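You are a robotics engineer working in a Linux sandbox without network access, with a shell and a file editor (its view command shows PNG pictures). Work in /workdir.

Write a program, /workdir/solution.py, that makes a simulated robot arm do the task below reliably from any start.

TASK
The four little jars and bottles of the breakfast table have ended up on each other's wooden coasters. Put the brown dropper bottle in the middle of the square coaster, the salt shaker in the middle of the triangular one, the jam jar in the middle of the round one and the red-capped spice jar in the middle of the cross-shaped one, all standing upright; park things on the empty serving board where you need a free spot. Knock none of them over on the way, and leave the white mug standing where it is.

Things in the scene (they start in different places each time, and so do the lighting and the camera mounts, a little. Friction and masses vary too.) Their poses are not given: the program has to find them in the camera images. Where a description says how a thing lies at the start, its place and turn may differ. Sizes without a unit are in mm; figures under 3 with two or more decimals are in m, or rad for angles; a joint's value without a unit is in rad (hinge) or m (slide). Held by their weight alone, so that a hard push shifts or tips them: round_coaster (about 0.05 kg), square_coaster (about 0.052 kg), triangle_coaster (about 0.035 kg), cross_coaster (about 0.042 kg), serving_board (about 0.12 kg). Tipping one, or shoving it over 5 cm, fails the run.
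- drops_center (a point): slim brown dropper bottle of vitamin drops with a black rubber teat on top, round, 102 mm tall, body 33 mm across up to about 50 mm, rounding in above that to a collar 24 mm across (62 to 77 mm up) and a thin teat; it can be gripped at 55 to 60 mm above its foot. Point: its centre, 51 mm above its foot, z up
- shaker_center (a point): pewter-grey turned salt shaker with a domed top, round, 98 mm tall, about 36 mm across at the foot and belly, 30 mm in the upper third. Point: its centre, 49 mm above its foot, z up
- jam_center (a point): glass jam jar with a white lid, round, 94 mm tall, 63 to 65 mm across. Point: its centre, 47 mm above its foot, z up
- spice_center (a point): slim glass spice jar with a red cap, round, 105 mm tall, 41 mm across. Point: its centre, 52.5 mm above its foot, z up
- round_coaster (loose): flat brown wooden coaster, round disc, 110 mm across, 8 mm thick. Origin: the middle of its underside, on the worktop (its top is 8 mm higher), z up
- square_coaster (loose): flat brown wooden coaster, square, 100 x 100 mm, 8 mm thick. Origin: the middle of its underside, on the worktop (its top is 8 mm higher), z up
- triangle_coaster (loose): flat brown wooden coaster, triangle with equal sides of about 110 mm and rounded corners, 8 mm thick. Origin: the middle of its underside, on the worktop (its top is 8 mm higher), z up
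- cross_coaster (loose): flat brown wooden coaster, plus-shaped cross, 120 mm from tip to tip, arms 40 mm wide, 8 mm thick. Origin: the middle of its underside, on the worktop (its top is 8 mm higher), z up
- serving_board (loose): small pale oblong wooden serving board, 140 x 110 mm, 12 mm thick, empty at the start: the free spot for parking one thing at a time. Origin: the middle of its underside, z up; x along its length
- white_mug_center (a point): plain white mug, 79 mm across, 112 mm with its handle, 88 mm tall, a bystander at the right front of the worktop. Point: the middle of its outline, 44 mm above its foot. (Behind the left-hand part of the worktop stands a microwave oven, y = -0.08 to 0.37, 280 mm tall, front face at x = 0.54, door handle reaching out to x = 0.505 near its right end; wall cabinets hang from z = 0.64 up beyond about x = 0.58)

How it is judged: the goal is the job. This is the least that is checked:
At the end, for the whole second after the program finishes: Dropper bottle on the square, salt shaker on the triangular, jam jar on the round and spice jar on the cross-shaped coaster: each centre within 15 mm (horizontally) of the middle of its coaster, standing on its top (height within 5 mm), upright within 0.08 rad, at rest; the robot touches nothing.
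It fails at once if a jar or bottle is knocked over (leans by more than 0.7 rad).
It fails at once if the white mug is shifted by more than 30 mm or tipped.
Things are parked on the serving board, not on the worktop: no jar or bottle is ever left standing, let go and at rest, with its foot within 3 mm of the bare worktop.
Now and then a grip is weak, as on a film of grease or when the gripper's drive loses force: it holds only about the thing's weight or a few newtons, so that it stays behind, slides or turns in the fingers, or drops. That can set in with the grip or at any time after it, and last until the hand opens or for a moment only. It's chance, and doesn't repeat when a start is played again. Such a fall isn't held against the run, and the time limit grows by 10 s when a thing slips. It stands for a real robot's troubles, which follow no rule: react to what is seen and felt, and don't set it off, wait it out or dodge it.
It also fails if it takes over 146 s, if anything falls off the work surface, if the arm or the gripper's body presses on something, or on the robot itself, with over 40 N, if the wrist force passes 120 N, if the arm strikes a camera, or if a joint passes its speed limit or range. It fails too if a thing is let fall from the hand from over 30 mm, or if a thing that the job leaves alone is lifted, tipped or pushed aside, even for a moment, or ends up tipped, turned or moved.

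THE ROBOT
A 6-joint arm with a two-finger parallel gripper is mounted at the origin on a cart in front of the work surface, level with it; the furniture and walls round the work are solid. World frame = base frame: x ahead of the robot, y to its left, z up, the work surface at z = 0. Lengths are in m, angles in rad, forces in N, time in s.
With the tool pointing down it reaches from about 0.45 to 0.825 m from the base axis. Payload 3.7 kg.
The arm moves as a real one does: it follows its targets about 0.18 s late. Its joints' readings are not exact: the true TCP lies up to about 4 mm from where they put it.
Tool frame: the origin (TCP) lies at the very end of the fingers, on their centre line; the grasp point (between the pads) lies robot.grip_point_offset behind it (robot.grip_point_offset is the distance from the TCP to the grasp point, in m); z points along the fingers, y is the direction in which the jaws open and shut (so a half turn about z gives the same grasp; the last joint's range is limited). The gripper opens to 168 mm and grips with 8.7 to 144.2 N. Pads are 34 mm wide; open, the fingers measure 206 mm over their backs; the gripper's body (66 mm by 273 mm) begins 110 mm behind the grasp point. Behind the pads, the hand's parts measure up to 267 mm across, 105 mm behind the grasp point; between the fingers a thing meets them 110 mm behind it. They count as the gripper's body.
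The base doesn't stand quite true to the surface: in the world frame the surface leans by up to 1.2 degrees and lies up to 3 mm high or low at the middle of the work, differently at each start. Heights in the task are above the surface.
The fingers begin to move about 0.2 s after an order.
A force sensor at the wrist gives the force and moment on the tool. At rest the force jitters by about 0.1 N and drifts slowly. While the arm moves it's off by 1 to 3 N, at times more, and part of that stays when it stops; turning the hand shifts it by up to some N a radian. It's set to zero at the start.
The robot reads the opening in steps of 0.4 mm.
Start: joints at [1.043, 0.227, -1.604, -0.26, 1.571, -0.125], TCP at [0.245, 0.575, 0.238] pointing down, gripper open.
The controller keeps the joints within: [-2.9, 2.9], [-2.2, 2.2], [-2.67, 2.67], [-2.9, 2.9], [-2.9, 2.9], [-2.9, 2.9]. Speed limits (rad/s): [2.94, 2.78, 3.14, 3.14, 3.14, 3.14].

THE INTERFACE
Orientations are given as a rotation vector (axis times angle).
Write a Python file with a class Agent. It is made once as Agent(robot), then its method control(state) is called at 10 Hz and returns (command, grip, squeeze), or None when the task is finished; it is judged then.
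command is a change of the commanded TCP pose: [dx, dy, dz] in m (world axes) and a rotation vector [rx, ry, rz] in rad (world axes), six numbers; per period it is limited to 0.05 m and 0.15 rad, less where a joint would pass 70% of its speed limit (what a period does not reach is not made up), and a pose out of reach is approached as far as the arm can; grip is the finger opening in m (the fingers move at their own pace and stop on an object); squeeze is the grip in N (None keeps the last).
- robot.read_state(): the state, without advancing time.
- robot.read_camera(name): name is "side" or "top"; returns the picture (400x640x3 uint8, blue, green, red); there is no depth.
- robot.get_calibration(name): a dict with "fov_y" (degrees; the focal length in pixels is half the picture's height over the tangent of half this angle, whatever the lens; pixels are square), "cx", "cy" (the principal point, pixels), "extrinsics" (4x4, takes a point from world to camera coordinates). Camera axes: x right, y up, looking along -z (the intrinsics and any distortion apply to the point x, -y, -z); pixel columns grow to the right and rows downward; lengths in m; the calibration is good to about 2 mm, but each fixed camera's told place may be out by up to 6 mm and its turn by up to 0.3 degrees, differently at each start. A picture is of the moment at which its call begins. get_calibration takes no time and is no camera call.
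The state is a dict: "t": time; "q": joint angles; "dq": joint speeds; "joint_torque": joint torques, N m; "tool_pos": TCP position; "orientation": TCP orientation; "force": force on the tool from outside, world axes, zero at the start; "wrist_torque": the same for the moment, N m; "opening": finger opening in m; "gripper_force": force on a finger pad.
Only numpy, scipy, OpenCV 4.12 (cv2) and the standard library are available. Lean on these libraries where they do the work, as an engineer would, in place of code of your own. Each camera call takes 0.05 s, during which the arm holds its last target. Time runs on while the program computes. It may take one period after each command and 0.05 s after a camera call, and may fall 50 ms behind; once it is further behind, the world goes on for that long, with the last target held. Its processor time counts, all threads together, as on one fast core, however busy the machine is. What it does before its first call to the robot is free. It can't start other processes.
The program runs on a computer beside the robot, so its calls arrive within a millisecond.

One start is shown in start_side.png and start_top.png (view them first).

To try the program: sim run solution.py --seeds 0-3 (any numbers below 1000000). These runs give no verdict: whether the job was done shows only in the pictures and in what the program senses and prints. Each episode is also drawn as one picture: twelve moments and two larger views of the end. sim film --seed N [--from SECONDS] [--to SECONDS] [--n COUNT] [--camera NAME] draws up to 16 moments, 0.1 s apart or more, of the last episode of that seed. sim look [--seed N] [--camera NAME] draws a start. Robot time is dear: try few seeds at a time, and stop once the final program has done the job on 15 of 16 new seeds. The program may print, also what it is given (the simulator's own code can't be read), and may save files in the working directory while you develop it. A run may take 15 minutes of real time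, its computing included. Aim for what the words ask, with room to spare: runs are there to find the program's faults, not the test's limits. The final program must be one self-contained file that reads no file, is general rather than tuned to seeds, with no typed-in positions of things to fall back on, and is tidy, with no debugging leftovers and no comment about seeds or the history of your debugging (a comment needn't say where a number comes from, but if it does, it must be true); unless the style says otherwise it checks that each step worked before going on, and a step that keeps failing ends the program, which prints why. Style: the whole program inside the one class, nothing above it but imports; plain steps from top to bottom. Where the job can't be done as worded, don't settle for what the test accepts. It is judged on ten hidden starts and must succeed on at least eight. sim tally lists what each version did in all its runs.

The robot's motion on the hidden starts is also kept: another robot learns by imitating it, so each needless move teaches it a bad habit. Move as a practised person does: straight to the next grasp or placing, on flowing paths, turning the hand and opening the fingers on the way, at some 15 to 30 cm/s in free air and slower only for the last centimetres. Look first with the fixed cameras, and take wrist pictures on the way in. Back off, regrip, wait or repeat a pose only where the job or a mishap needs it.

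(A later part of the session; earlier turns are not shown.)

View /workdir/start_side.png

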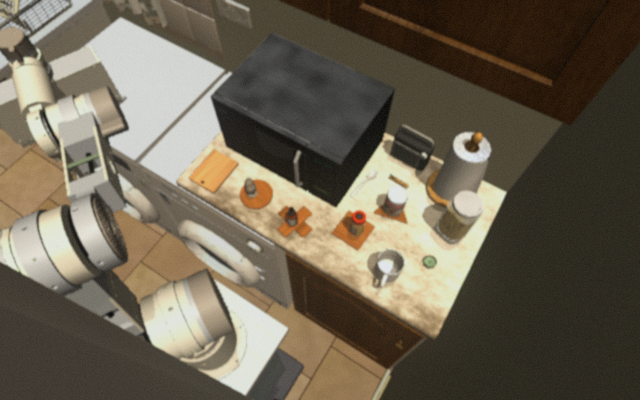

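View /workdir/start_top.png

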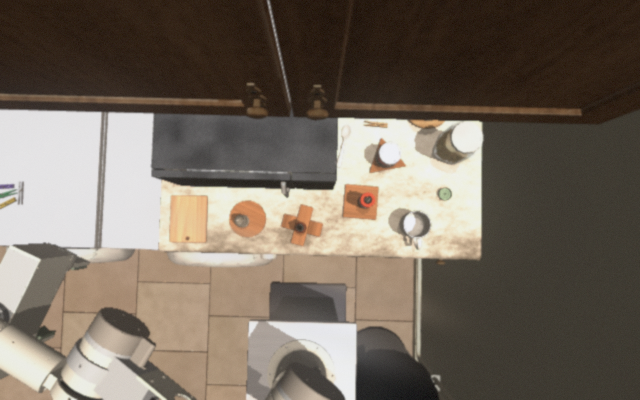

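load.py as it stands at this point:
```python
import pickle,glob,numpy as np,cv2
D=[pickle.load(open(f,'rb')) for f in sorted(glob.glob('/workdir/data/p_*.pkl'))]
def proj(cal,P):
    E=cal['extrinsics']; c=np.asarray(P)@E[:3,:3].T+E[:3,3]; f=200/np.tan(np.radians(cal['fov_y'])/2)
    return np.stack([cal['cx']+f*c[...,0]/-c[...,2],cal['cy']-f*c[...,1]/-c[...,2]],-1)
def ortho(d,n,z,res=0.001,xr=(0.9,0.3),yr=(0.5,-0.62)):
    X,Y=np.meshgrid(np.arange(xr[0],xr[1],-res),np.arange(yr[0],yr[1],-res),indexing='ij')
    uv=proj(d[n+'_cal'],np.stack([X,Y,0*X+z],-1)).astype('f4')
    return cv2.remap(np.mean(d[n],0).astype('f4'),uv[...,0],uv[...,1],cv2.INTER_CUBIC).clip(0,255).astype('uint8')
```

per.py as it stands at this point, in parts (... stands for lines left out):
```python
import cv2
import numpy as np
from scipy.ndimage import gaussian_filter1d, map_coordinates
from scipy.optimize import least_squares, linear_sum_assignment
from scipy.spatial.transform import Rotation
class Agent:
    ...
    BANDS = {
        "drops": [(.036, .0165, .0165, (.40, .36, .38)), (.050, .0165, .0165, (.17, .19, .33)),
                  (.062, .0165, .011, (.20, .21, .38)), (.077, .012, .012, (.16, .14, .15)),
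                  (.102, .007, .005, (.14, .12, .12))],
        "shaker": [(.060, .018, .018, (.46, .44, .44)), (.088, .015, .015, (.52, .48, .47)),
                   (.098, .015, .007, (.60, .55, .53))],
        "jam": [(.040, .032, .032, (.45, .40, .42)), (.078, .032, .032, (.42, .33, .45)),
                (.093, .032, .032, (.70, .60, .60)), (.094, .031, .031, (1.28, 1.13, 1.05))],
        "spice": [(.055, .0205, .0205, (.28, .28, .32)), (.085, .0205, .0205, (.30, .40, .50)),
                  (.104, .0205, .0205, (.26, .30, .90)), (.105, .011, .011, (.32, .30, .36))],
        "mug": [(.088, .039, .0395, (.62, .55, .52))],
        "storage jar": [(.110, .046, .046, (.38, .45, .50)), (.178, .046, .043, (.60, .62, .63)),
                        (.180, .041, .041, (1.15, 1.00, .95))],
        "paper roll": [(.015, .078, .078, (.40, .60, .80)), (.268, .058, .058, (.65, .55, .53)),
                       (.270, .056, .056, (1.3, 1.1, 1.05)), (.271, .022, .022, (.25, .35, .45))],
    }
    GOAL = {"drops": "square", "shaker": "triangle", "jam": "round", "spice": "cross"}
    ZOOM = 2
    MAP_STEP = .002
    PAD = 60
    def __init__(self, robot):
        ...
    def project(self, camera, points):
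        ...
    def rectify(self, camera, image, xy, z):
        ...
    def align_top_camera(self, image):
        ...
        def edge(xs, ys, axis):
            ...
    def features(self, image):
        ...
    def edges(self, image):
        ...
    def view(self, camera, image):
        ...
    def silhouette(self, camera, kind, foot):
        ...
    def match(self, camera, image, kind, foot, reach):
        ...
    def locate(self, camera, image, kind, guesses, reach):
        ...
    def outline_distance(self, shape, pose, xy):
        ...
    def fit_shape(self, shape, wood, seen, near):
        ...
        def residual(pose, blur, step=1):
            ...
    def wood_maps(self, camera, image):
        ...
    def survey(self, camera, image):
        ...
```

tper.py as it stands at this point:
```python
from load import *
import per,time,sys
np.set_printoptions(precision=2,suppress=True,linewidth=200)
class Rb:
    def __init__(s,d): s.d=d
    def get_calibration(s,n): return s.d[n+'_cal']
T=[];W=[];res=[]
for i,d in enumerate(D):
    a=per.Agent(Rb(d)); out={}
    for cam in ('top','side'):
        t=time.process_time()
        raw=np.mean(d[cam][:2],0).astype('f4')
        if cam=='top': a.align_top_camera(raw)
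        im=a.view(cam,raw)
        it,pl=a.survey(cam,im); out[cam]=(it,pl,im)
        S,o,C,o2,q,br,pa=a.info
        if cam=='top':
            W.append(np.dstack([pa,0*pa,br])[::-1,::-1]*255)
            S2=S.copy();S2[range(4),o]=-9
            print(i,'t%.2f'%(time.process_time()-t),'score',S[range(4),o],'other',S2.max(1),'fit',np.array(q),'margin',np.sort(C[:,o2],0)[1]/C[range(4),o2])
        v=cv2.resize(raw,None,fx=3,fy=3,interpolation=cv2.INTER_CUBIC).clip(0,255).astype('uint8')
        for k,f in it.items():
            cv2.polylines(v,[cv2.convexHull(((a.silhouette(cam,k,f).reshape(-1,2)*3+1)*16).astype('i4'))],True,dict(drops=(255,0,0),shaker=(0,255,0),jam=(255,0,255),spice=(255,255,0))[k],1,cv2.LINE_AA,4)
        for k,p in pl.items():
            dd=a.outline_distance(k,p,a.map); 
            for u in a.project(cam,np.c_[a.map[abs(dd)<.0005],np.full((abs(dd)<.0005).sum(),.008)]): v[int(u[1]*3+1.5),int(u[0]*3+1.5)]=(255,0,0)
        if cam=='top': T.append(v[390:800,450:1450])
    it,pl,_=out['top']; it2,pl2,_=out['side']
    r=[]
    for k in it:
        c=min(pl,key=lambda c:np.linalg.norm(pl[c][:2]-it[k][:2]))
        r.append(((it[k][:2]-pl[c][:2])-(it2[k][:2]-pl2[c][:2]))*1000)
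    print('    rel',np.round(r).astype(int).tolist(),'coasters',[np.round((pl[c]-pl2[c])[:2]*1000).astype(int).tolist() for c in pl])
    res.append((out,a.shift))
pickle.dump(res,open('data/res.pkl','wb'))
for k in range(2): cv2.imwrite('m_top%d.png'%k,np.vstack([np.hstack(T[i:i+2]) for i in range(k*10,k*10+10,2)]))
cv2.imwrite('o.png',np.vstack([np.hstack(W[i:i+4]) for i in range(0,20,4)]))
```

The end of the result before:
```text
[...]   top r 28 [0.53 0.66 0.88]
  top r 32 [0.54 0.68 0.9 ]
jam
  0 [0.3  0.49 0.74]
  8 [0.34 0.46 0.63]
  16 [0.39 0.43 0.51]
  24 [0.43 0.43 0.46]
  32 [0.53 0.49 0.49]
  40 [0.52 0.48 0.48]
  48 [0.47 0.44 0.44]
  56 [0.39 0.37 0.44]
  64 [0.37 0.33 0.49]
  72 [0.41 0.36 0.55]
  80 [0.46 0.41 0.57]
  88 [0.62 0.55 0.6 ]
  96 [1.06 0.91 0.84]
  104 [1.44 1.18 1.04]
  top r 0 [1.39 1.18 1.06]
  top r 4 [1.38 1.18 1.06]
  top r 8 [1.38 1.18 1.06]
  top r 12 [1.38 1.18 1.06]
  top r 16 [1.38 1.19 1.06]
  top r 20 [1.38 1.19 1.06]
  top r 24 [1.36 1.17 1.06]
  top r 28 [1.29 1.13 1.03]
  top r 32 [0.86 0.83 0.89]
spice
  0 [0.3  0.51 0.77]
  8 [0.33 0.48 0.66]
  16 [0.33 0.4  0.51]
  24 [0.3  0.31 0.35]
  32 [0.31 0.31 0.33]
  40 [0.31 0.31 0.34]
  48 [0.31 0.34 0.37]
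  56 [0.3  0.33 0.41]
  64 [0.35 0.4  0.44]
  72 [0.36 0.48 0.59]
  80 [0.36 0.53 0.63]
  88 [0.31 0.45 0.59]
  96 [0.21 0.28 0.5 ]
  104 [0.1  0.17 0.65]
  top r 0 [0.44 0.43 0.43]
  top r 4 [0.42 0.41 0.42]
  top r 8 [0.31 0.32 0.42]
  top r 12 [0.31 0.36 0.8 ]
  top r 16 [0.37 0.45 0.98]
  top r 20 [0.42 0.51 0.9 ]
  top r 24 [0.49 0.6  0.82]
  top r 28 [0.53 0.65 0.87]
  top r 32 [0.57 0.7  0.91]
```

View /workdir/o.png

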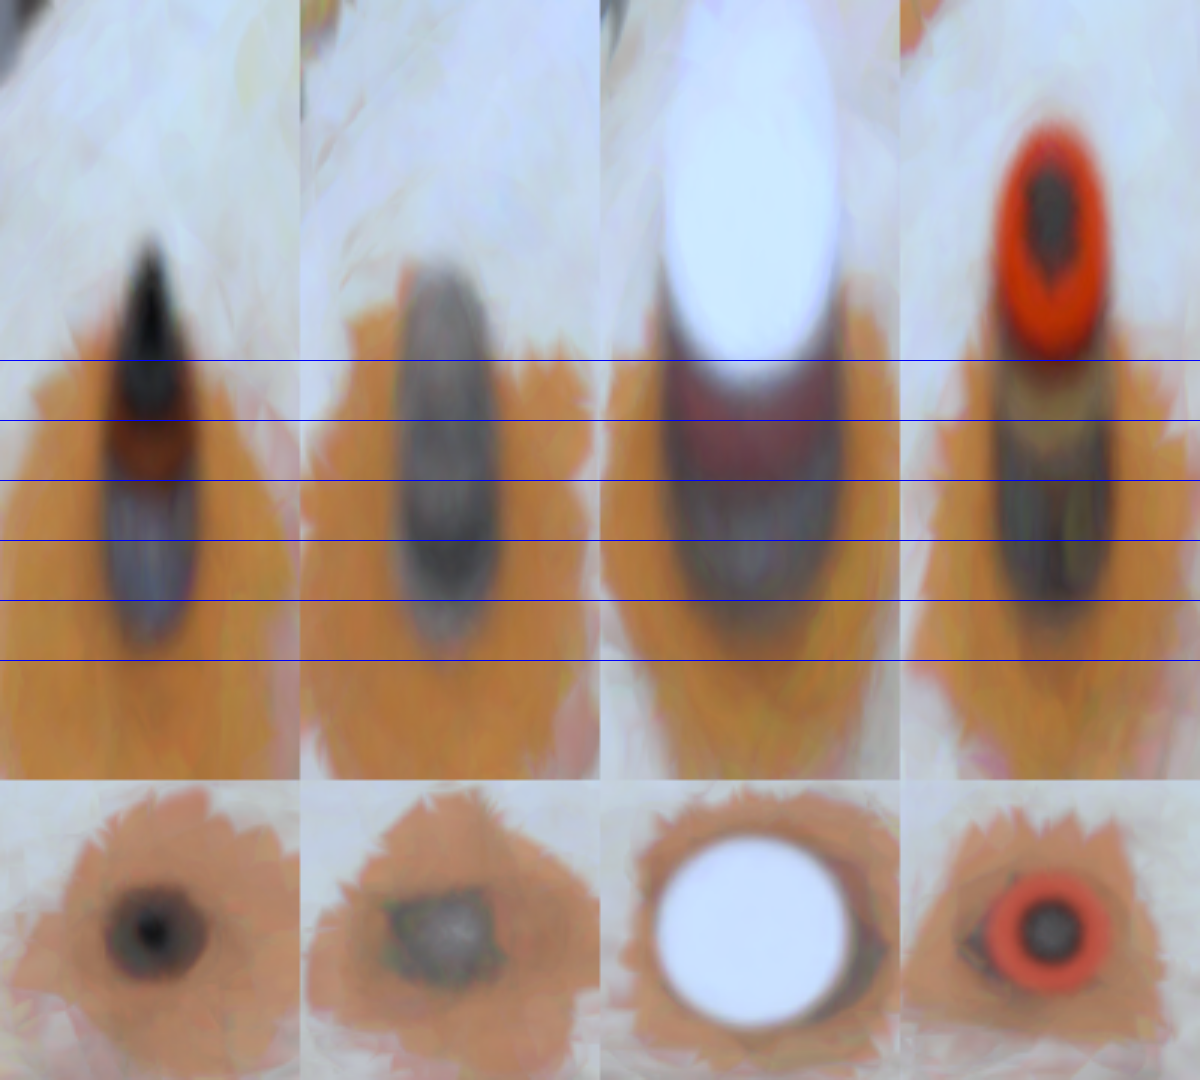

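```bash
cd /workdir; cat > solution.py <<'E'
import itertools

import cv2
import numpy as np
from scipy.interpolate import BSpline
from scipy.ndimage import gaussian_filter1d
from scipy.optimize import least_squares, linear_sum_assignment
from scipy.spatial.transform import Rotation


class Agent:
    """Sorts four jars onto their coasters, parking one at a time on the serving board.

    A hand pose is (x, y, z, yaw, tilt) of the grasp point. At yaw 0 the jaws shut along
    the world's y axis; tilt leans the hand back about that axis, away from the microwave.
    A jar's position is the middle of its foot. Lengths are in m.
    """

    GOAL = {"dropper bottle": "square", "salt shaker": "triangle", "jam jar": "round", "spice jar": "cross"}
    THICKNESS = {"square": .008, "triangle": .008, "round": .008, "cross": .008, "board": .012}
    # Height of the grasp point above the foot: on a straight part, above the centre of mass.
    GRIP_HEIGHT = {"dropper bottle": .046, "salt shaker": .054, "jam jar": .058, "spice jar": .062}
    # Round things as bands from the foot up: (top of the band, lower radius, upper radius, colour).
    # Colours are blue, green and red as multiples of the worktop's.
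    BANDS = {
        "dropper bottle": [(.042, .0165, .0165, (.50, .44, .45)), (.050, .0165, .0165, (.17, .24, .44)),
                           (.062, .0165, .011, (.20, .25, .44)), (.077, .012, .012, (.22, .20, .20)),
                           (.102, .007, .005, (.14, .12, .12))],
        "salt shaker": [(.060, .018, .018, (.48, .46, .46)), (.088, .015, .015, (.52, .50, .50)),
                        (.098, .015, .007, (.58, .56, .56))],
        "jam jar": [(.050, .032, .032, (.48, .45, .47)), (.085, .032, .032, (.40, .36, .52)),
                    (.094, .032, .032, (.60, .55, .58)), (.094, .032, .032, (1.35, 1.17, 1.06))],
        "spice jar": [(.060, .0205, .0205, (.31, .32, .35)), (.088, .0205, .0205, (.35, .48, .60)),
                      (.105, .0205, .0205, (.25, .32, .95)), (.105, .011, .011, (.38, .37, .38))],
        "mug": [(.088, .039, .0395, (.72, .63, .60))],
        "storage jar": [(.110, .046, .046, (.38, .45, .50)), (.180, .046, .043, (.60, .62, .63)),
                        (.180, .041, .041, (1.15, 1.00, .95))],
        "paper roll": [(.015, .078, .078, (.40, .60, .80)), (.270, .058, .058, (.65, .55, .53)),
                       (.270, .056, .056, (1.30, 1.10, 1.05)), (.270, .022, .022, (.25, .35, .45))],
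    }
    # Radius to keep clear of; the mug's takes in its handle, whichever way that points.
    BYSTANDERS = {"mug": .073, "storage jar": .055, "paper roll": .062}
    # Fixed furniture as (lowest corner, highest corner): microwave, its handle, wall cabinets, side wall.
    FURNITURE = np.array([[(.54, -.08, 0), (1, .37, .28)], [(.505, .035, 0), (.54, .08, .25)],
                          [(.54, -1, .64), (1, 1, 2)], [(-1, -1, 0), (1, -.52, 2)]])

    PERIOD = .1
    SPEED, TOUCH_SPEED, TURN_SPEED, ACCELERATION = .28, .025, 1.0, .7
    SQUEEZE = 25
    FINGER_ROOM = .032      # how much wider than a jar the fingers open
    MARGIN = .025           # clearance wanted all round the hand and its load
    HEIGHT_DOUBT = .014     # how far the lean of the worktop can move a touch-down
    TOLERANCE = .009        # a jar seen further than this from its coaster's middle is placed again
    MAX_FAILURES = 4        # per jar
    MAP_STEP, ZOOM = .002, 2

    def __init__(self, robot):
        self.map = np.stack(np.meshgrid(np.arange(.34, .74, self.MAP_STEP), np.arange(-.52, .46, self.MAP_STEP),
                                        indexing="ij"), -1)
        self.robot = robot
        self.calibration = {camera: robot.get_calibration(camera) for camera in ("top", "side")}
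        self.camera_error = {camera: np.zeros(3) for camera in self.calibration}
        self.jars, self.places, self.bystanders = {}, {}, {}
        self.steps = self.do_job()

    def control(self, state):
        self.state = state
        try:
            return next(self.steps, None)
        except RuntimeError as reason:
            print("Stopped:", reason)
            return None

    # ------------------------------------------------------------------ the job

    def do_job(self):
        self.pose, self.opening = self.measured_pose(), self.state["opening"]
        self.survey()
        failures = dict.fromkeys(self.GOAL, 0)
        while True:
            _, moves = self.best_order(self.jars, self.pose[:2])
            if not moves:
                yield from self.look_again()
                off = [jar for jar in self.jars if not self.is_home(jar, self.jars)]
                if not off:
                    print("Done: every jar stands on its own coaster.")
                    return
                jar, trouble = off[0], "is off the middle of its coaster"
            else:
                jar, place = moves[0]
                trouble = yield from self.transfer(jar, place)
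                if trouble:
                    yield from self.look_again()
            if trouble:
                print(f"The {jar} {trouble}.")
                failures[jar] += 1
                if failures[jar] >= self.MAX_FAILURES:
                    raise RuntimeError(f"the {jar} could not be placed in {self.MAX_FAILURES} tries")

    def transfer(self, jar, place):
        """Moves a jar to the middle of a place. Returns what went wrong, or None."""
        target = self.middle(place)
        pick, put = self.choose_poses(jar, target)
        width, room = 2 * self.radius(jar), self.open_width(jar)

        path = self.plan_path(pick, room)
        for step, pose in enumerate(self.timed(path)):
            if pose[2] > .125 or step > 6:
                self.opening = room
            yield self.command(pose)

        held = yield from self.close_fingers()
        if not width - .008 < held < width + .005:
            yield from self.open_fingers(jar)
            return "was not between the fingers"

        path = self.plan_path(put + (0, 0, self.HEIGHT_DOUBT, 0, 0), held, jar)
        for pose in self.timed(path, self.TOUCH_SPEED):
            yield self.command(pose)
            if self.state["opening"] < held - .012:
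                yield from self.open_fingers(jar)
                return "slipped out of the fingers"

        landed = yield from self.lower_until_touch(put[2] - self.HEIGHT_DOUBT - .006)
        yield from self.open_fingers(jar)
        self.jars[jar] = target
        return None if landed else "met nothing where it was to stand"

    def close_fingers(self):
        self.opening = 0
        for _ in range(20):
            before = self.state["opening"]
            yield self.command(self.pose)
            if self.state["gripper_force"] > .6 * self.SQUEEZE and before - self.state["opening"] < .001:
                break
        return self.state["opening"]

    def open_fingers(self, jar):
        self.opening = self.open_width(jar)
        for _ in range(20):
            yield self.command(self.pose)
            if self.state["opening"] > self.opening - .6 * self.FINGER_ROOM:
                return
        raise RuntimeError("the fingers do not open")

    def lower_until_touch(self, lowest):
        free = self.state["force"][2]
        while self.pose[2] > lowest:
            yield self.command(self.pose - (0, 0, self.TOUCH_SPEED * self.PERIOD, 0, 0))
            if self.state["force"][2] - free > 5:
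                yield self.command(np.r_[self.pose[:2], self.measured_pose()[2], self.pose[3:]])
                return True
        return False

    def look_again(self):
        """Draws the hand back out of the top camera's way and finds the jars anew."""
        aside = np.array([.34, np.clip(self.pose[1], -.3, .3), .17, 0, .1])
        for pose in self.timed(self.plan_path(aside, self.opening)):
            yield self.command(pose)
        for _ in range(2):
            yield self.command(self.pose)
        image = self.balanced("top", self.picture("top"))
        for jar, foot in self.jars.items():
            score, self.jars[jar] = self.locate("top", image, jar, [foot], .03)
            print(jar, round(score, 2), ((self.jars[jar] - self.middle(self.GOAL[jar])) * 1000).round(1))

    # ------------------------------------------------------------------ order of the moves

    def middle(self, place):
        return np.r_[self.places[place][:2], self.THICKNESS[place]]

    def is_home(self, jar, jars):
        return np.linalg.norm((jars[jar] - self.middle(self.GOAL[jar]))[:2]) < self.TOLERANCE

    def is_free(self, place, jar, jars):
        return all(np.linalg.norm(foot - self.middle(place)) > .075 for other, foot in jars.items() if other != jar)

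    def best_order(self, jars, hand):
        """The shortest way to get all jars home: (distance, [(jar, place), ...])."""
        astray = [jar for jar in jars if not self.is_home(jar, jars)]
        if not astray:
            return 0, []
        moves = [(jar, self.GOAL[jar]) for jar in astray if self.is_free(self.GOAL[jar], jar, jars)]
        if not moves and self.is_free("board", None, jars):
            moves = [(jar, "board") for jar in astray]
        if not moves:
            raise RuntimeError("no free spot is left")
        options = []
        for jar, place in moves:
            target = self.middle(place)
            distance, rest = self.best_order({**jars, jar: target}, target[:2])
            distance += np.linalg.norm(jars[jar][:2] - hand) + np.linalg.norm(target - jars[jar])
            options.append((distance, [(jar, place)] + rest))
        return min(options)

    # ------------------------------------------------------------------ poses and paths

    def radius(self, thing):
        return self.BANDS[thing][0][1]

    def height(self, thing):
        return self.BANDS[thing][-1][0]

    def open_width(self, jar):
        return 2 * self.radius(jar) + self.FINGER_ROOM

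    def rotation(self, poses):
        yaw, tilt = poses[..., 3], poses[..., 4]
        return Rotation.from_euler("ZYX", np.stack([yaw, -tilt, np.full_like(yaw, np.pi)], -1))

    def measured_pose(self):
        rotation = Rotation.from_rotvec(self.state["orientation"])
        yaw, pitch, _ = rotation.as_euler("ZYX")
        return np.r_[self.state["tool_pos"] - rotation.apply([0, 0, self.robot.grip_point_offset]), yaw, -pitch]

    def command(self, pose):
        old, new = self.rotation(self.pose), self.rotation(pose)
        to_tcp = [0, 0, self.robot.grip_point_offset]
        move = pose[:3] + new.apply(to_tcp) - self.pose[:3] - old.apply(to_tcp)
        self.pose = pose
        return np.r_[move, (new * old.inv()).as_rotvec()], self.opening, self.SQUEEZE

    def shoulder_to_wrist(self, poses):
        """The line from joint 2 to joint 4 in the arm's plane; the elbow's limit keeps it over .155 m long."""
        along = self.rotation(poses).as_matrix()[:, :, 2]
        wrist = poses[:, :3] - .302 * along
        heading = np.arctan2(wrist[:, 1], wrist[:, 0]) - np.arcsin(.078 / np.hypot(wrist[:, 0], wrist[:, 1]))
        cos, sin = np.cos(heading), np.sin(heading)
        link = np.cross(along, np.c_[-sin, cos, 0 * sin])
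        joint = wrist - .230 * link / np.linalg.norm(link, axis=1, keepdims=True)
        return np.c_[joint[:, 0] * cos + joint[:, 1] * sin, joint[:, 2] - .310]

    def clearances(self, poses, openings, load=None, ignore=None):
        """For each pose, the room left to each obstacle and to the elbow's limit."""
        grid = lambda *axes: np.array(list(itertools.product(*axes)), float)
        body = np.r_[grid((-.033, 0, .033), np.linspace(-.137, .137, 11), (-.105,)),
                     grid((-.033, .033), (-.137, 0, .137), (-.165, -.23)),
                     grid((-.04, .04), (-.04, .04), (-.25, -.35))]
        fingers = grid((-.017, 0, .017), (-.021, -1e-6, 1e-6, .021), (.012, -.03, -.07))
        fingers = fingers + np.sign(fingers) * (0, .5, 0) * np.broadcast_to(openings, len(poses))[:, None, None]
        points = np.concatenate([np.broadcast_to(body, (len(poses), *body.shape)), fingers], 1)
        points = points @ self.rotation(poses).as_matrix().transpose(0, 2, 1)
        if load:
            turn = np.arange(12) * np.pi / 6
            rim = np.c_[np.cos(turn), np.sin(turn), 0 * turn] * self.radius(load) - (0, 0, self.GRIP_HEIGHT[load])
            points = np.concatenate([points, np.broadcast_to(rim, (len(poses), *rim.shape))], 1)
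        x, y, z = (points + poses[:, None, :3]).T

        def distance(*gaps):
            outside = np.sqrt(sum(np.maximum(gap, 0) ** 2 for gap in gaps))
            return (outside + np.minimum(np.maximum.reduce(gaps), 0)).min(0)

        room = [distance(*(np.maximum(a - v, v - b) for v, a, b in zip((x, y, z), low, high)))
                for low, high in self.FURNITURE]
        for thing, foot in {**self.jars, **self.bystanders}.items():
            if thing not in (load, ignore):
                radius = self.BYSTANDERS.get(thing, self.radius(thing))
                room.append(distance(np.hypot(x - foot[0], y - foot[1]) - radius, z - foot[2] - self.height(thing)))
        room.append(np.linalg.norm(self.shoulder_to_wrist(poses), axis=1) - .155)
        return np.array(room).T

    def choose_poses(self, jar, target):
        """Poses for picking and putting with the most room. They share a tilt, so the jar stays upright."""
        turns = np.array(list(itertools.product(np.arange(0, .33, .08), np.arange(-1.4, .9, .1))))[:, ::-1]
        best = []
        for foot in (self.jars[jar], target):
            poses = np.c_[np.tile(foot + (0, 0, self.GRIP_HEIGHT[jar]), (len(turns), 1)), turns]
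            room = self.clearances(poses, self.open_width(jar), ignore=jar)
            cost = ((1 - room / self.MARGIN).clip(0) ** 2).sum(1) + .03 * poses[:, 3] ** 2 + .1 * poses[:, 4] ** 2
            by_tilt = cost.reshape(5, -1)
            index = by_tilt.argmin(1) + np.arange(5) * by_tilt.shape[1]
            best.append((cost[index], poses[index], room[index].min(1)))
        choice = (best[0][0] + best[1][0]).argmin()
        print(jar, [(b[1][choice].round(3), b[2][choice].round(3)) for b in best])
        return best[0][1][choice], best[1][1][choice]

    def plan_path(self, end, end_opening, load=None):
        """The shortest arch from the present pose to end that keeps clear of everything."""
        start = self.pose
        start_opening = end_opening if load else self.opening
        run = np.linalg.norm((end - start)[:2])
        corner = min(.06 / max(run, 1e-6), .3)
        up = np.eye(5)[2]
        # Straight up and down until the fingers are past the top of a jar.
        low_start, low_end = (p + up * np.clip(.10 - p[2], 0, .05) for p in (start, end))
        lowest = max(low_start[2], low_end[2]) + (.02 if max(start[2], end[2]) < .12 else 0)
        candidates = []
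        for top, (share, back, square) in itertools.product(
                np.r_[np.arange(min(start[2], end[2], lowest) if start[2] > .2 else lowest, .245, .02)],
                [(.5, 0, 0), *itertools.product((.35, .65), (.025, .05, .09), (0, 1))]):
            via = start + share * (end - start) - (back, 0, 0, 0, 0)
            via[3] *= 1 - square
            level = np.array([start, start + corner * 2 * (via - start), via, end + corner * 2 * (via - end), end])
            level[:, 2] = top
            level[0, 2] = max(top, start[2])
            points = np.array([start, low_start, *level, low_end, end])
            length = np.linalg.norm(np.diff(points[:, :3], axis=0), axis=1).sum()
            candidates.append((length + .3 * back + .005 * square, points))
        candidates.sort(key=lambda c: c[0])

        knots = np.r_[0, 0, np.linspace(0, 1, 8), 1, 1]
        coarse = np.linspace(0, 1, 43)
        openings = np.where(coarse < .5, start_opening, end_opening)
        best = None
        for _, points in candidates:
            curve = BSpline(knots, points, 2)
            poses = curve(coarse)
            room = self.clearances(poses, openings, load)
            # Where an end is itself tight, the path need only open out from there.
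            wanted = np.full_like(room, self.MARGIN)
            for i in (0, -1):
                away = np.linalg.norm(poses[:, :2] - poses[i, :2], axis=1)[:, None]
                wanted = np.minimum(wanted, room[i] + .1 * away)
            lack = (wanted - room).max()
            if best is None or lack < best[0]:
                best = lack, curve
            if lack < .004:
                break
        if best[0] > .004: print("lack", best[0])
        return best[1](np.linspace(0, 1, 300))

    def timed(self, path, end_speed=0.):
        """The path as one pose per period: brisk in free air, easing through bends and at the ends."""
        moved = np.linalg.norm(np.diff(path[:, :3], axis=0), axis=1)
        path = path[np.r_[True, moved > 1e-6]]
        step = np.diff(path, axis=0)
        length = np.linalg.norm(step[:, :3], axis=1)
        along = np.r_[0, length.cumsum()]
        bend = np.linalg.norm(np.gradient(step[:, :3] / length[:, None], along[1:], axis=0), axis=1)
        arm = self.shoulder_to_wrist(path)
        swing = np.linalg.norm(np.diff(arm, axis=0), axis=1) / np.linalg.norm(arm[1:], axis=1)
        slowness = np.max([np.full_like(length, 1 / self.SPEED), np.sqrt(bend / (1.5 * self.ACCELERATION)),
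                           abs(step[:, 3]) / length / self.TURN_SPEED, swing / length / 1.3], 0)
        limit = np.r_[0, 1 / slowness[:-1], end_speed]
        limit = np.minimum(limit, np.maximum(end_speed, .03) + 4 * (along[-1] - along))
        speed = np.sqrt((limit ** 2 + 2 * self.ACCELERATION * abs(along[:, None] - along)).min(1))
        time = np.r_[0, (2 * length / (speed[1:] + speed[:-1])).cumsum()]
        ticks = np.linspace(0, time[-1], int(np.ceil(time[-1] / self.PERIOD)) + 1)[1:]
        return np.array([np.interp(ticks, time, column) for column in path.T]).T

    # ------------------------------------------------------------------ seeing

    def survey(self):
        """Finds the board, the coasters, the jars and the bystanders."""
        top, side = self.picture("top"), self.picture("side")
        self.align_top_camera(top)
        top, side = self.balanced("top", top), self.balanced("side", side)
        brown, pale = self.wood_maps(top)

        self.places["board"] = self.fit_shape("board", pale, self.densest(pale))[1]
        brown[self.outline_distance("board", self.places["board"], self.map) < .004] = 0
        spots, left = [], brown.copy()
        for _ in self.GOAL:
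            spots.append(self.densest(left))
            left[np.linalg.norm(self.map - spots[-1], axis=2) < .078] = 0

        found = [[self.locate("top", top, jar, [(*spot, .008)], .055 if jar == "jam jar" else .04) for spot in spots]
                 for jar in self.GOAL]
        scores = [[score + self.match("side", side, jar, foot, .015)[0] for score, foot in row]
                  for jar, row in zip(self.GOAL, found)]
        for jar, row, spot in zip(self.GOAL, found, linear_sum_assignment(scores, maximize=True)[1]):
            self.jars[jar] = row[spot][1]

        brown[self.hidden_by_jars(top)] = np.nan
        fits = [[self.fit_shape(shape, brown, foot[:2]) for foot in self.jars.values()] for shape in self.GOAL.values()]
        costs = [[cost for cost, _ in row] for row in fits]
        for shape, row, spot in zip(self.GOAL.values(), fits, linear_sum_assignment(costs)[1]):
            self.places[shape] = row[spot][1]

        self.bs = {}
        for thing, camera, image, xs in (("mug", "top", top, (.42, .52, .62)), ("storage jar", "side", side, (.58, .68)),
                                         ("paper roll", "side", side, (.8,))):
            guesses = [(x, y, 0) for x in xs for y in (-.24, -.34, -.44)]
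            self.bs[thing], self.bystanders[thing] = self.locate(camera, image, thing, guesses, .06)
        self.info = np.array(scores), np.array(costs), brown, pale

    def picture(self, camera):
        return self.robot.read_camera(camera).astype(np.float32)

    def project(self, camera, points):
        calibration = self.calibration[camera]
        to_camera = calibration["extrinsics"]
        p = (points + self.camera_error[camera]) @ to_camera[:3, :3].T + to_camera[:3, 3]
        focal = 200 / np.tan(np.radians(calibration["fov_y"]) / 2)
        return np.stack([calibration["cx"] - focal * p[..., 0] / p[..., 2],
                         calibration["cy"] + focal * p[..., 1] / p[..., 2]], -1)

    def rectify(self, camera, image, xy, z):
        pixels = self.project(camera, np.dstack([xy, np.full(xy.shape[:2], z)]))
        return cv2.remap(image, pixels.astype(np.float32), None, cv2.INTER_LINEAR)

    def align_top_camera(self, image):
        """Takes out the top camera's mounting error, using the edges of the plate the robot is bolted to."""
        span = np.arange(-.022, .0221, .0005)

        def edge_strength(xs, ys, axis):
            strip = self.rectify("top", image, np.stack(np.meshgrid(xs, ys, indexing="ij"), -1), 0)
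            return np.median(np.linalg.norm(gaussian_filter1d(strip, 4, axis, order=1), axis=2), 1 - axis)

        front = edge_strength(.15 + span, np.arange(-.14, .14, .003), 0)
        sides = sum(edge_strength(np.arange(.03, .135, .003), y + span, 1) for y in (-.16, .16))
        self.camera_error["top"] = np.array([span[front.argmax()], span[sides.argmax()], 0])

    def balanced(self, camera, image):
        """The picture in multiples of the worktop's colour, which takes out the lighting."""
        flat = self.rectify(camera, image, self.map[::3, ::3], 0).reshape(-1, 3)
        brighter = flat[flat[:, 0] > np.percentile(flat[:, 0], 45)]
        return image / np.percentile(brighter, 35, axis=0).astype(np.float32)

    def features(self, image):
        """Brightness, redness and yellowness; the last two change little in shadow."""
        blue, green, red = cv2.split(image)
        level = (blue + green + red) / 3 + .15
        return cv2.merge([.5 * np.log(level), (red - green) / level, .7 * (green - blue) / level])

    def edges(self, image):
        """Edge directions, whichever side is brighter and however strong the contrast."""
        gx, gy = (cv2.Sobel(image, -1, i, 1 - i, scale=1 / 8) for i in (1, 0))
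        xx, yy, xy = (np.einsum("ijk,ijk->ij", a, b) for a, b in ((gx, gx), (gy, gy), (gx, gy)))
        return cv2.merge([xx - yy, 2 * xy]) / (xx + yy + .06 ** 2)[..., None]

    def wood_maps(self, image):
        """How much each point of the worktop looks like a coaster, and like the board (0 to 1)."""
        _, redness, yellowness = cv2.split(self.features(self.rectify("top", image, self.map, .008)))
        on_worktop = self.map[..., 0] > .355
        brown = np.clip(redness / np.median(redness[redness > .17]) * 2.5 - .75, 0, 1) * on_worktop
        pale = yellowness.clip(0) * (brown < .5) * on_worktop
        pale = np.clip(pale / cv2.blur(pale, (35, 35)).max() * 2.5 - .75, 0, 1)
        return brown, pale

    def densest(self, wood):
        return self.map.reshape(-1, 2)[cv2.GaussianBlur(wood, None, .033 / self.MAP_STEP).argmax()]

    def outline_distance(self, shape, pose, xy):
        """Distance of points from the outline of a coaster or the board at (x, y, turn); negative inside."""
        cos, sin = np.cos(pose[2]), np.sin(pose[2])
        dx, dy = xy[..., 0] - pose[0], xy[..., 1] - pose[1]
        u, v = cos * dx + sin * dy, abs(cos * dy - sin * dx)
        if shape == "round":
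            return np.hypot(u, v) - .055
        if shape == "square":
            return np.maximum(abs(u), v) - .05
        if shape == "cross":
            return np.maximum(np.maximum(abs(u), v) - .06, np.minimum(abs(u), v) - .02)
        if shape == "triangle":
            return np.maximum(-u, .5 * u + .866 * v) - .032
        return np.maximum(abs(u) - .07, v - .055)

    def fit_shape(self, shape, wood, near):
        """Fits an outline to a wood map (NaN where hidden): (misfit, (x, y, turn))."""
        window = (np.linalg.norm(self.map - near, axis=2) < (.11 if shape == "board" else .085)) & ~np.isnan(wood)
        xy, value = self.map[window], wood[window]

        def residual(pose, blur, stride):
            return .5 - .5 * np.tanh(self.outline_distance(shape, pose, xy[::stride]) / blur) - value[::stride]

        starts = [np.r_[near, turn] for turn in np.arange(0, np.pi, .2)]
        pose = min(starts, key=lambda p: (residual(p, .01, 5) ** 2).sum())
        for stage in ((.01, 5), (.003, 1)):
            fit = least_squares(residual, pose, args=stage, x_scale=(.01, .01, .2), ftol=1e-3, max_nfev=12)
            pose = fit.x
        return fit.cost, pose

    def band_outlines(self, camera, thing, foot):
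        """Pixels on the lower and upper rim of each band of a standing thing."""
        turn = np.arange(32) * np.pi / 16
        circle = np.c_[np.cos(turn), np.sin(turn), 0 * turn]
        rims, bottom = [], 0
        for top, lower, upper, _ in self.BANDS[thing]:
            rims.append(np.r_[circle * lower + (0, 0, bottom), circle * upper + (0, 0, top)])
            bottom = top
        return self.project(camera, np.array(rims) + foot)

    def hidden_by_jars(self, image):
        mask = np.zeros(image.shape[:2], np.uint8)
        for jar, foot in self.jars.items():
            pixels = self.band_outlines("top", jar, foot).reshape(-1, 2).round().astype(np.int32)
            cv2.fillConvexPoly(mask, cv2.convexHull(pixels), 255)
        return self.rectify("top", mask, self.map, .008) > 0

    def match(self, camera, image, thing, foot, reach):
        """Draws a thing as it would look at foot and slides the drawing over the picture: (score, best foot)."""
        outlines = self.band_outlines(camera, thing, foot)
        corner = np.floor(outlines.min((0, 1))) - 4
        size = (np.ceil(outlines.max((0, 1))) + 4 - corner).astype(int) * self.ZOOM
        drawing = np.zeros((size[1], size[0], 4), np.uint8)
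        for outline, band in zip(outlines, self.BANDS[thing]):
            hull = cv2.convexHull(np.round((outline - corner) * self.ZOOM * 16).astype(np.int32))
            cv2.fillConvexPoly(drawing, hull, [150 * c for c in (*band[3], 1)], cv2.LINE_8, 4)
        drawing = cv2.GaussianBlur(drawing.astype(np.float32) / 150, None, .9 * self.ZOOM)
        cover = drawing[..., 3:]
        colours = self.features(drawing[..., :3] / np.maximum(cover, 1e-3))
        inside = np.repeat(np.clip(4 * cover - 3, 0, 1), 3, 2)
        lines = self.edges(np.dstack([drawing[..., :3] + .5 * (1 - cover), .7 * cover]))

        pixels_per_metre = (self.project(camera, foot + np.eye(3)[:2] * .001) - self.project(camera, foot)) / .001
        slack = int(np.ceil(reach * abs(pixels_per_metre).max() * self.ZOOM))
        patch = cv2.warpAffine(image, np.c_[np.eye(2) / self.ZOOM, corner - slack / self.ZOOM], tuple(size + 2 * slack),
                               flags=cv2.INTER_CUBIC | cv2.WARP_INVERSE_MAP).clip(0)
        misfit = cv2.matchTemplate(self.features(patch), colours, cv2.TM_SQDIFF, mask=inside)
        agreement = cv2.matchTemplate(self.edges(patch), lines, cv2.TM_CCORR)
        score = agreement / (lines ** 2).sum() - 1.5 * np.sqrt(misfit.clip(0) / (inside[..., 0] ** 2).sum())

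        _, best, _, peak = cv2.minMaxLoc(score)
        rows, columns = np.indices(score.shape)
        weight = (score - best + .06).clip(0) * (np.hypot(columns - peak[0], rows - peak[1]) < 4)
        shift = (np.array([np.average(columns, weights=weight), np.average(rows, weights=weight)]) - slack) / self.ZOOM
        return best, foot + np.r_[np.linalg.solve(pixels_per_metre.T, shift), 0]

    def locate(self, camera, image, thing, guesses, reach):
        """The best match near any of the guesses, drawn afresh there for the right perspective."""
        _, foot = max((self.match(camera, image, thing, np.array(g), reach) for g in guesses), key=lambda m: m[0])
        return self.match(camera, image, thing, foot, .008)
E
cat > tper.py <<'E'
from load import *
import solution,time,sys,itertools
cv2.setNumThreads(1)
np.set_printoptions(precision=2,suppress=True,linewidth=200)
class Rb:
    grip_point_offset=.0115
    def __init__(s,d): s.d=d
    def get_calibration(s,n): return s.d[n+'_cal']
    def read_camera(s,n): return s.d[n][0]
def margin(S):
    v=sorted(S[range(4),p].sum() for p in itertools.permutations(range(4))); return v
if __name__=='__main__':
  T=[];rel=[]
  for i,d in enumerate(D):
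    a=solution.Agent(Rb(d)); t=time.process_time(); a.survey(); t=time.process_time()-t
    S,C,br,pa=a.info; s=margin(S); c=margin(C)
    print(i,'t%.2f'%t,'jar %.2f/%.2f'%(s[-1],s[-2]),'shape %.0f/%.0f'%(c[0],c[1]),C.min(1),np.array(list(a.bs.values())),[v[:2] for v in a.bystanders.values()])
    raw=d['top'][0]; cam='top'
    v=cv2.resize(raw,None,fx=3,fy=3,interpolation=cv2.INTER_CUBIC)
    for (k,f),col in zip({**a.jars,**a.bystanders}.items(),[(255,0,0),(0,255,0),(255,0,255),(255,255,0)]+[(0,0,255)]*3):
        cv2.polylines(v,[cv2.convexHull(((a.band_outlines(cam,k,f).reshape(-1,2)*3+1)*16).astype('i4'))],True,col,1,cv2.LINE_AA,4)
    for k,p in a.places.items():
        m=abs(a.outline_distance(k,p,a.map))<.0007
        for u in a.project(cam,np.c_[a.map[m],np.full(m.sum(),.008)]): cv2.circle(v,(int(u[0]*3+1.5),int(u[1]*3+1.5)),1,(255,0,0),-1)
    T.append(v[350:800,450:1500])
  for k in range(len(T)//10): cv2.imwrite('m_top%d.png'%k,np.vstack([np.hstack(T[i:i+2]) for i in range(k*10,k*10+10,2)]))
E
python3 tper.py
```

View /workdir/m_top0.png

```text
0 t1.29 jar 2.84/1.34 shape 88/333 [33.31  8.27 18.21 27.81] [ 0.23  0.41 -0.02] [array([ 0.63, -0.37]), array([ 0.66, -0.42]), array([ 0.79, -0.35])]
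1 t1.27 jar 2.84/1.28 shape 67/318 [18.51  8.13 18.44 21.81] [0.06 0.35 0.  ] [array([ 0.44, -0.33]), array([ 0.66, -0.43]), array([ 0.77, -0.36])]
2 t1.30 jar 3.05/1.45 shape 73/304 [21.13 10.42 15.64 26.25] [0.3  0.46 0.03] [array([ 0.41, -0.35]), array([ 0.66, -0.41]), array([ 0.78, -0.35])]
3 t1.30 jar 1.52/1.03 shape 130/374 [15.89 72.98 14.06 26.58] [0.34 0.45 0.01] [array([ 0.41, -0.44]), array([ 0.67, -0.44]), array([ 0.75, -0.4 ])]
4 t1.22 jar 3.97/2.72 shape 98/338 [18.09 29.64 24.29 26.25] [0.23 0.53 0.01] [array([ 0.43, -0.35]), array([ 0.64, -0.38]), array([ 0.78, -0.35])]
5 t1.26 jar 2.65/1.33 shape 109/329 [19.34  6.89 46.31 36.16] [ 0.2   0.41 -0.03] [array([ 0.44, -0.38]), array([ 0.67, -0.42]), array([ 0.76, -0.36])]
6 t1.24 jar 3.38/2.11 shape 104/355 [13.4  48.07 23.09 19.53] [0.26 0.41 0.07] [array([ 0.41, -0.37]), array([ 0.66, -0.42]), array([ 0.79, -0.35])]
7 t1.23 jar 3.59/1.86 shape 90/334 [19.76 18.19 16.2  35.85] [0.47 0.51 0.04] [array([ 0.41, -0.38]), array([ 0.64, -0.4 ]), array([ 0.76, -0.36])]
8 t1.13 jar 3.27/2.10 shape 94/326 [31.16 21.35 18.18 23.14] [0.19 0.56 0.05] [array([ 0.44, -0.39]), array([ 0.65, -0.35]), array([ 0.77, -0.35])]
9 t1.26 jar 3.06/1.92 shape 77/320 [22.33 15.47 17.91 21.12] [ 0.27  0.48 -0.02] [array([ 0.54, -0.34]), array([ 0.65, -0.37]), array([ 0.78, -0.38])]
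10 t1.21 jar 3.16/1.96 shape 70/318 [17.34 16.31  9.13 26.85] [ 0.22  0.21 -0.04] [array([ 0.44, -0.34]), array([ 0.65, -0.4 ]), array([ 0.79, -0.34])]
11 t1.25 jar 3.13/1.68 shape 100/324 [24.05 21.13 21.93 33.35] [0.4  0.59 0.06] [array([ 0.55, -0.23]), array([ 0.64, -0.39]), array([ 0.75, -0.4 ])]
12 t1.21 jar 3.08/1.53 shape 81/325 [22.2  13.44 20.99 23.9 ] [ 0.27  0.34 -0.01] [array([ 0.64, -0.47]), array([ 0.64, -0.43]), array([ 0.77, -0.4 ])]
13 t1.23 jar 3.02/1.62 shape 120/359 [21.32 44.05 27.62 26.69] [0.38 0.43 0.03] [array([ 0.44, -0.34]), array([ 0.63, -0.41]), array([ 0.74, -0.38])]
14 t1.26 jar 2.78/0.80 shape 77/305 [24.55 11.93 13.2  27.09] [0.13 0.4  0.  ] [array([ 0.47, -0.32]), array([ 0.68, -0.39]), array([ 0.79, -0.36])]
15 t1.24 jar 2.77/0.91 shape 102/319 [38.16 11.51 17.19 35.44] [0.18 0.49 0.04] [array([ 0.44, -0.31]), array([ 0.63, -0.4 ]), array([ 0.77, -0.37])]
16 t1.32 jar 0.89/0.80 shape 93/330 [18.25 16.81 14.02 19.12] [ 0.32  0.43 -0.15] [array([ 0.43, -0.35]), array([ 0.63, -0.44]), array([ 0.74, -0.41])]
17 t1.33 jar 3.60/2.20 shape 133/380 [29.8  64.34 16.08 22.85] [0.27 0.54 0.03] [array([ 0.43, -0.33]), array([ 0.65, -0.41]), array([ 0.8 , -0.37])]
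18 t1.25 jar 3.08/1.66 shape 79/328 [26.93  8.75 17.02 26.06] [0.23 0.45 0.03] [array([ 0.4 , -0.39]), array([ 0.68, -0.39]), array([ 0.79, -0.35])]
19 t1.22 jar 2.97/1.75 shape 73/306 [15.14 14.64 24.32 19.29] [ 0.36  0.35 -0.01] [array([ 0.43, -0.33]), array([ 0.68, -0.4 ]), array([ 0.78, -0.35])]
```

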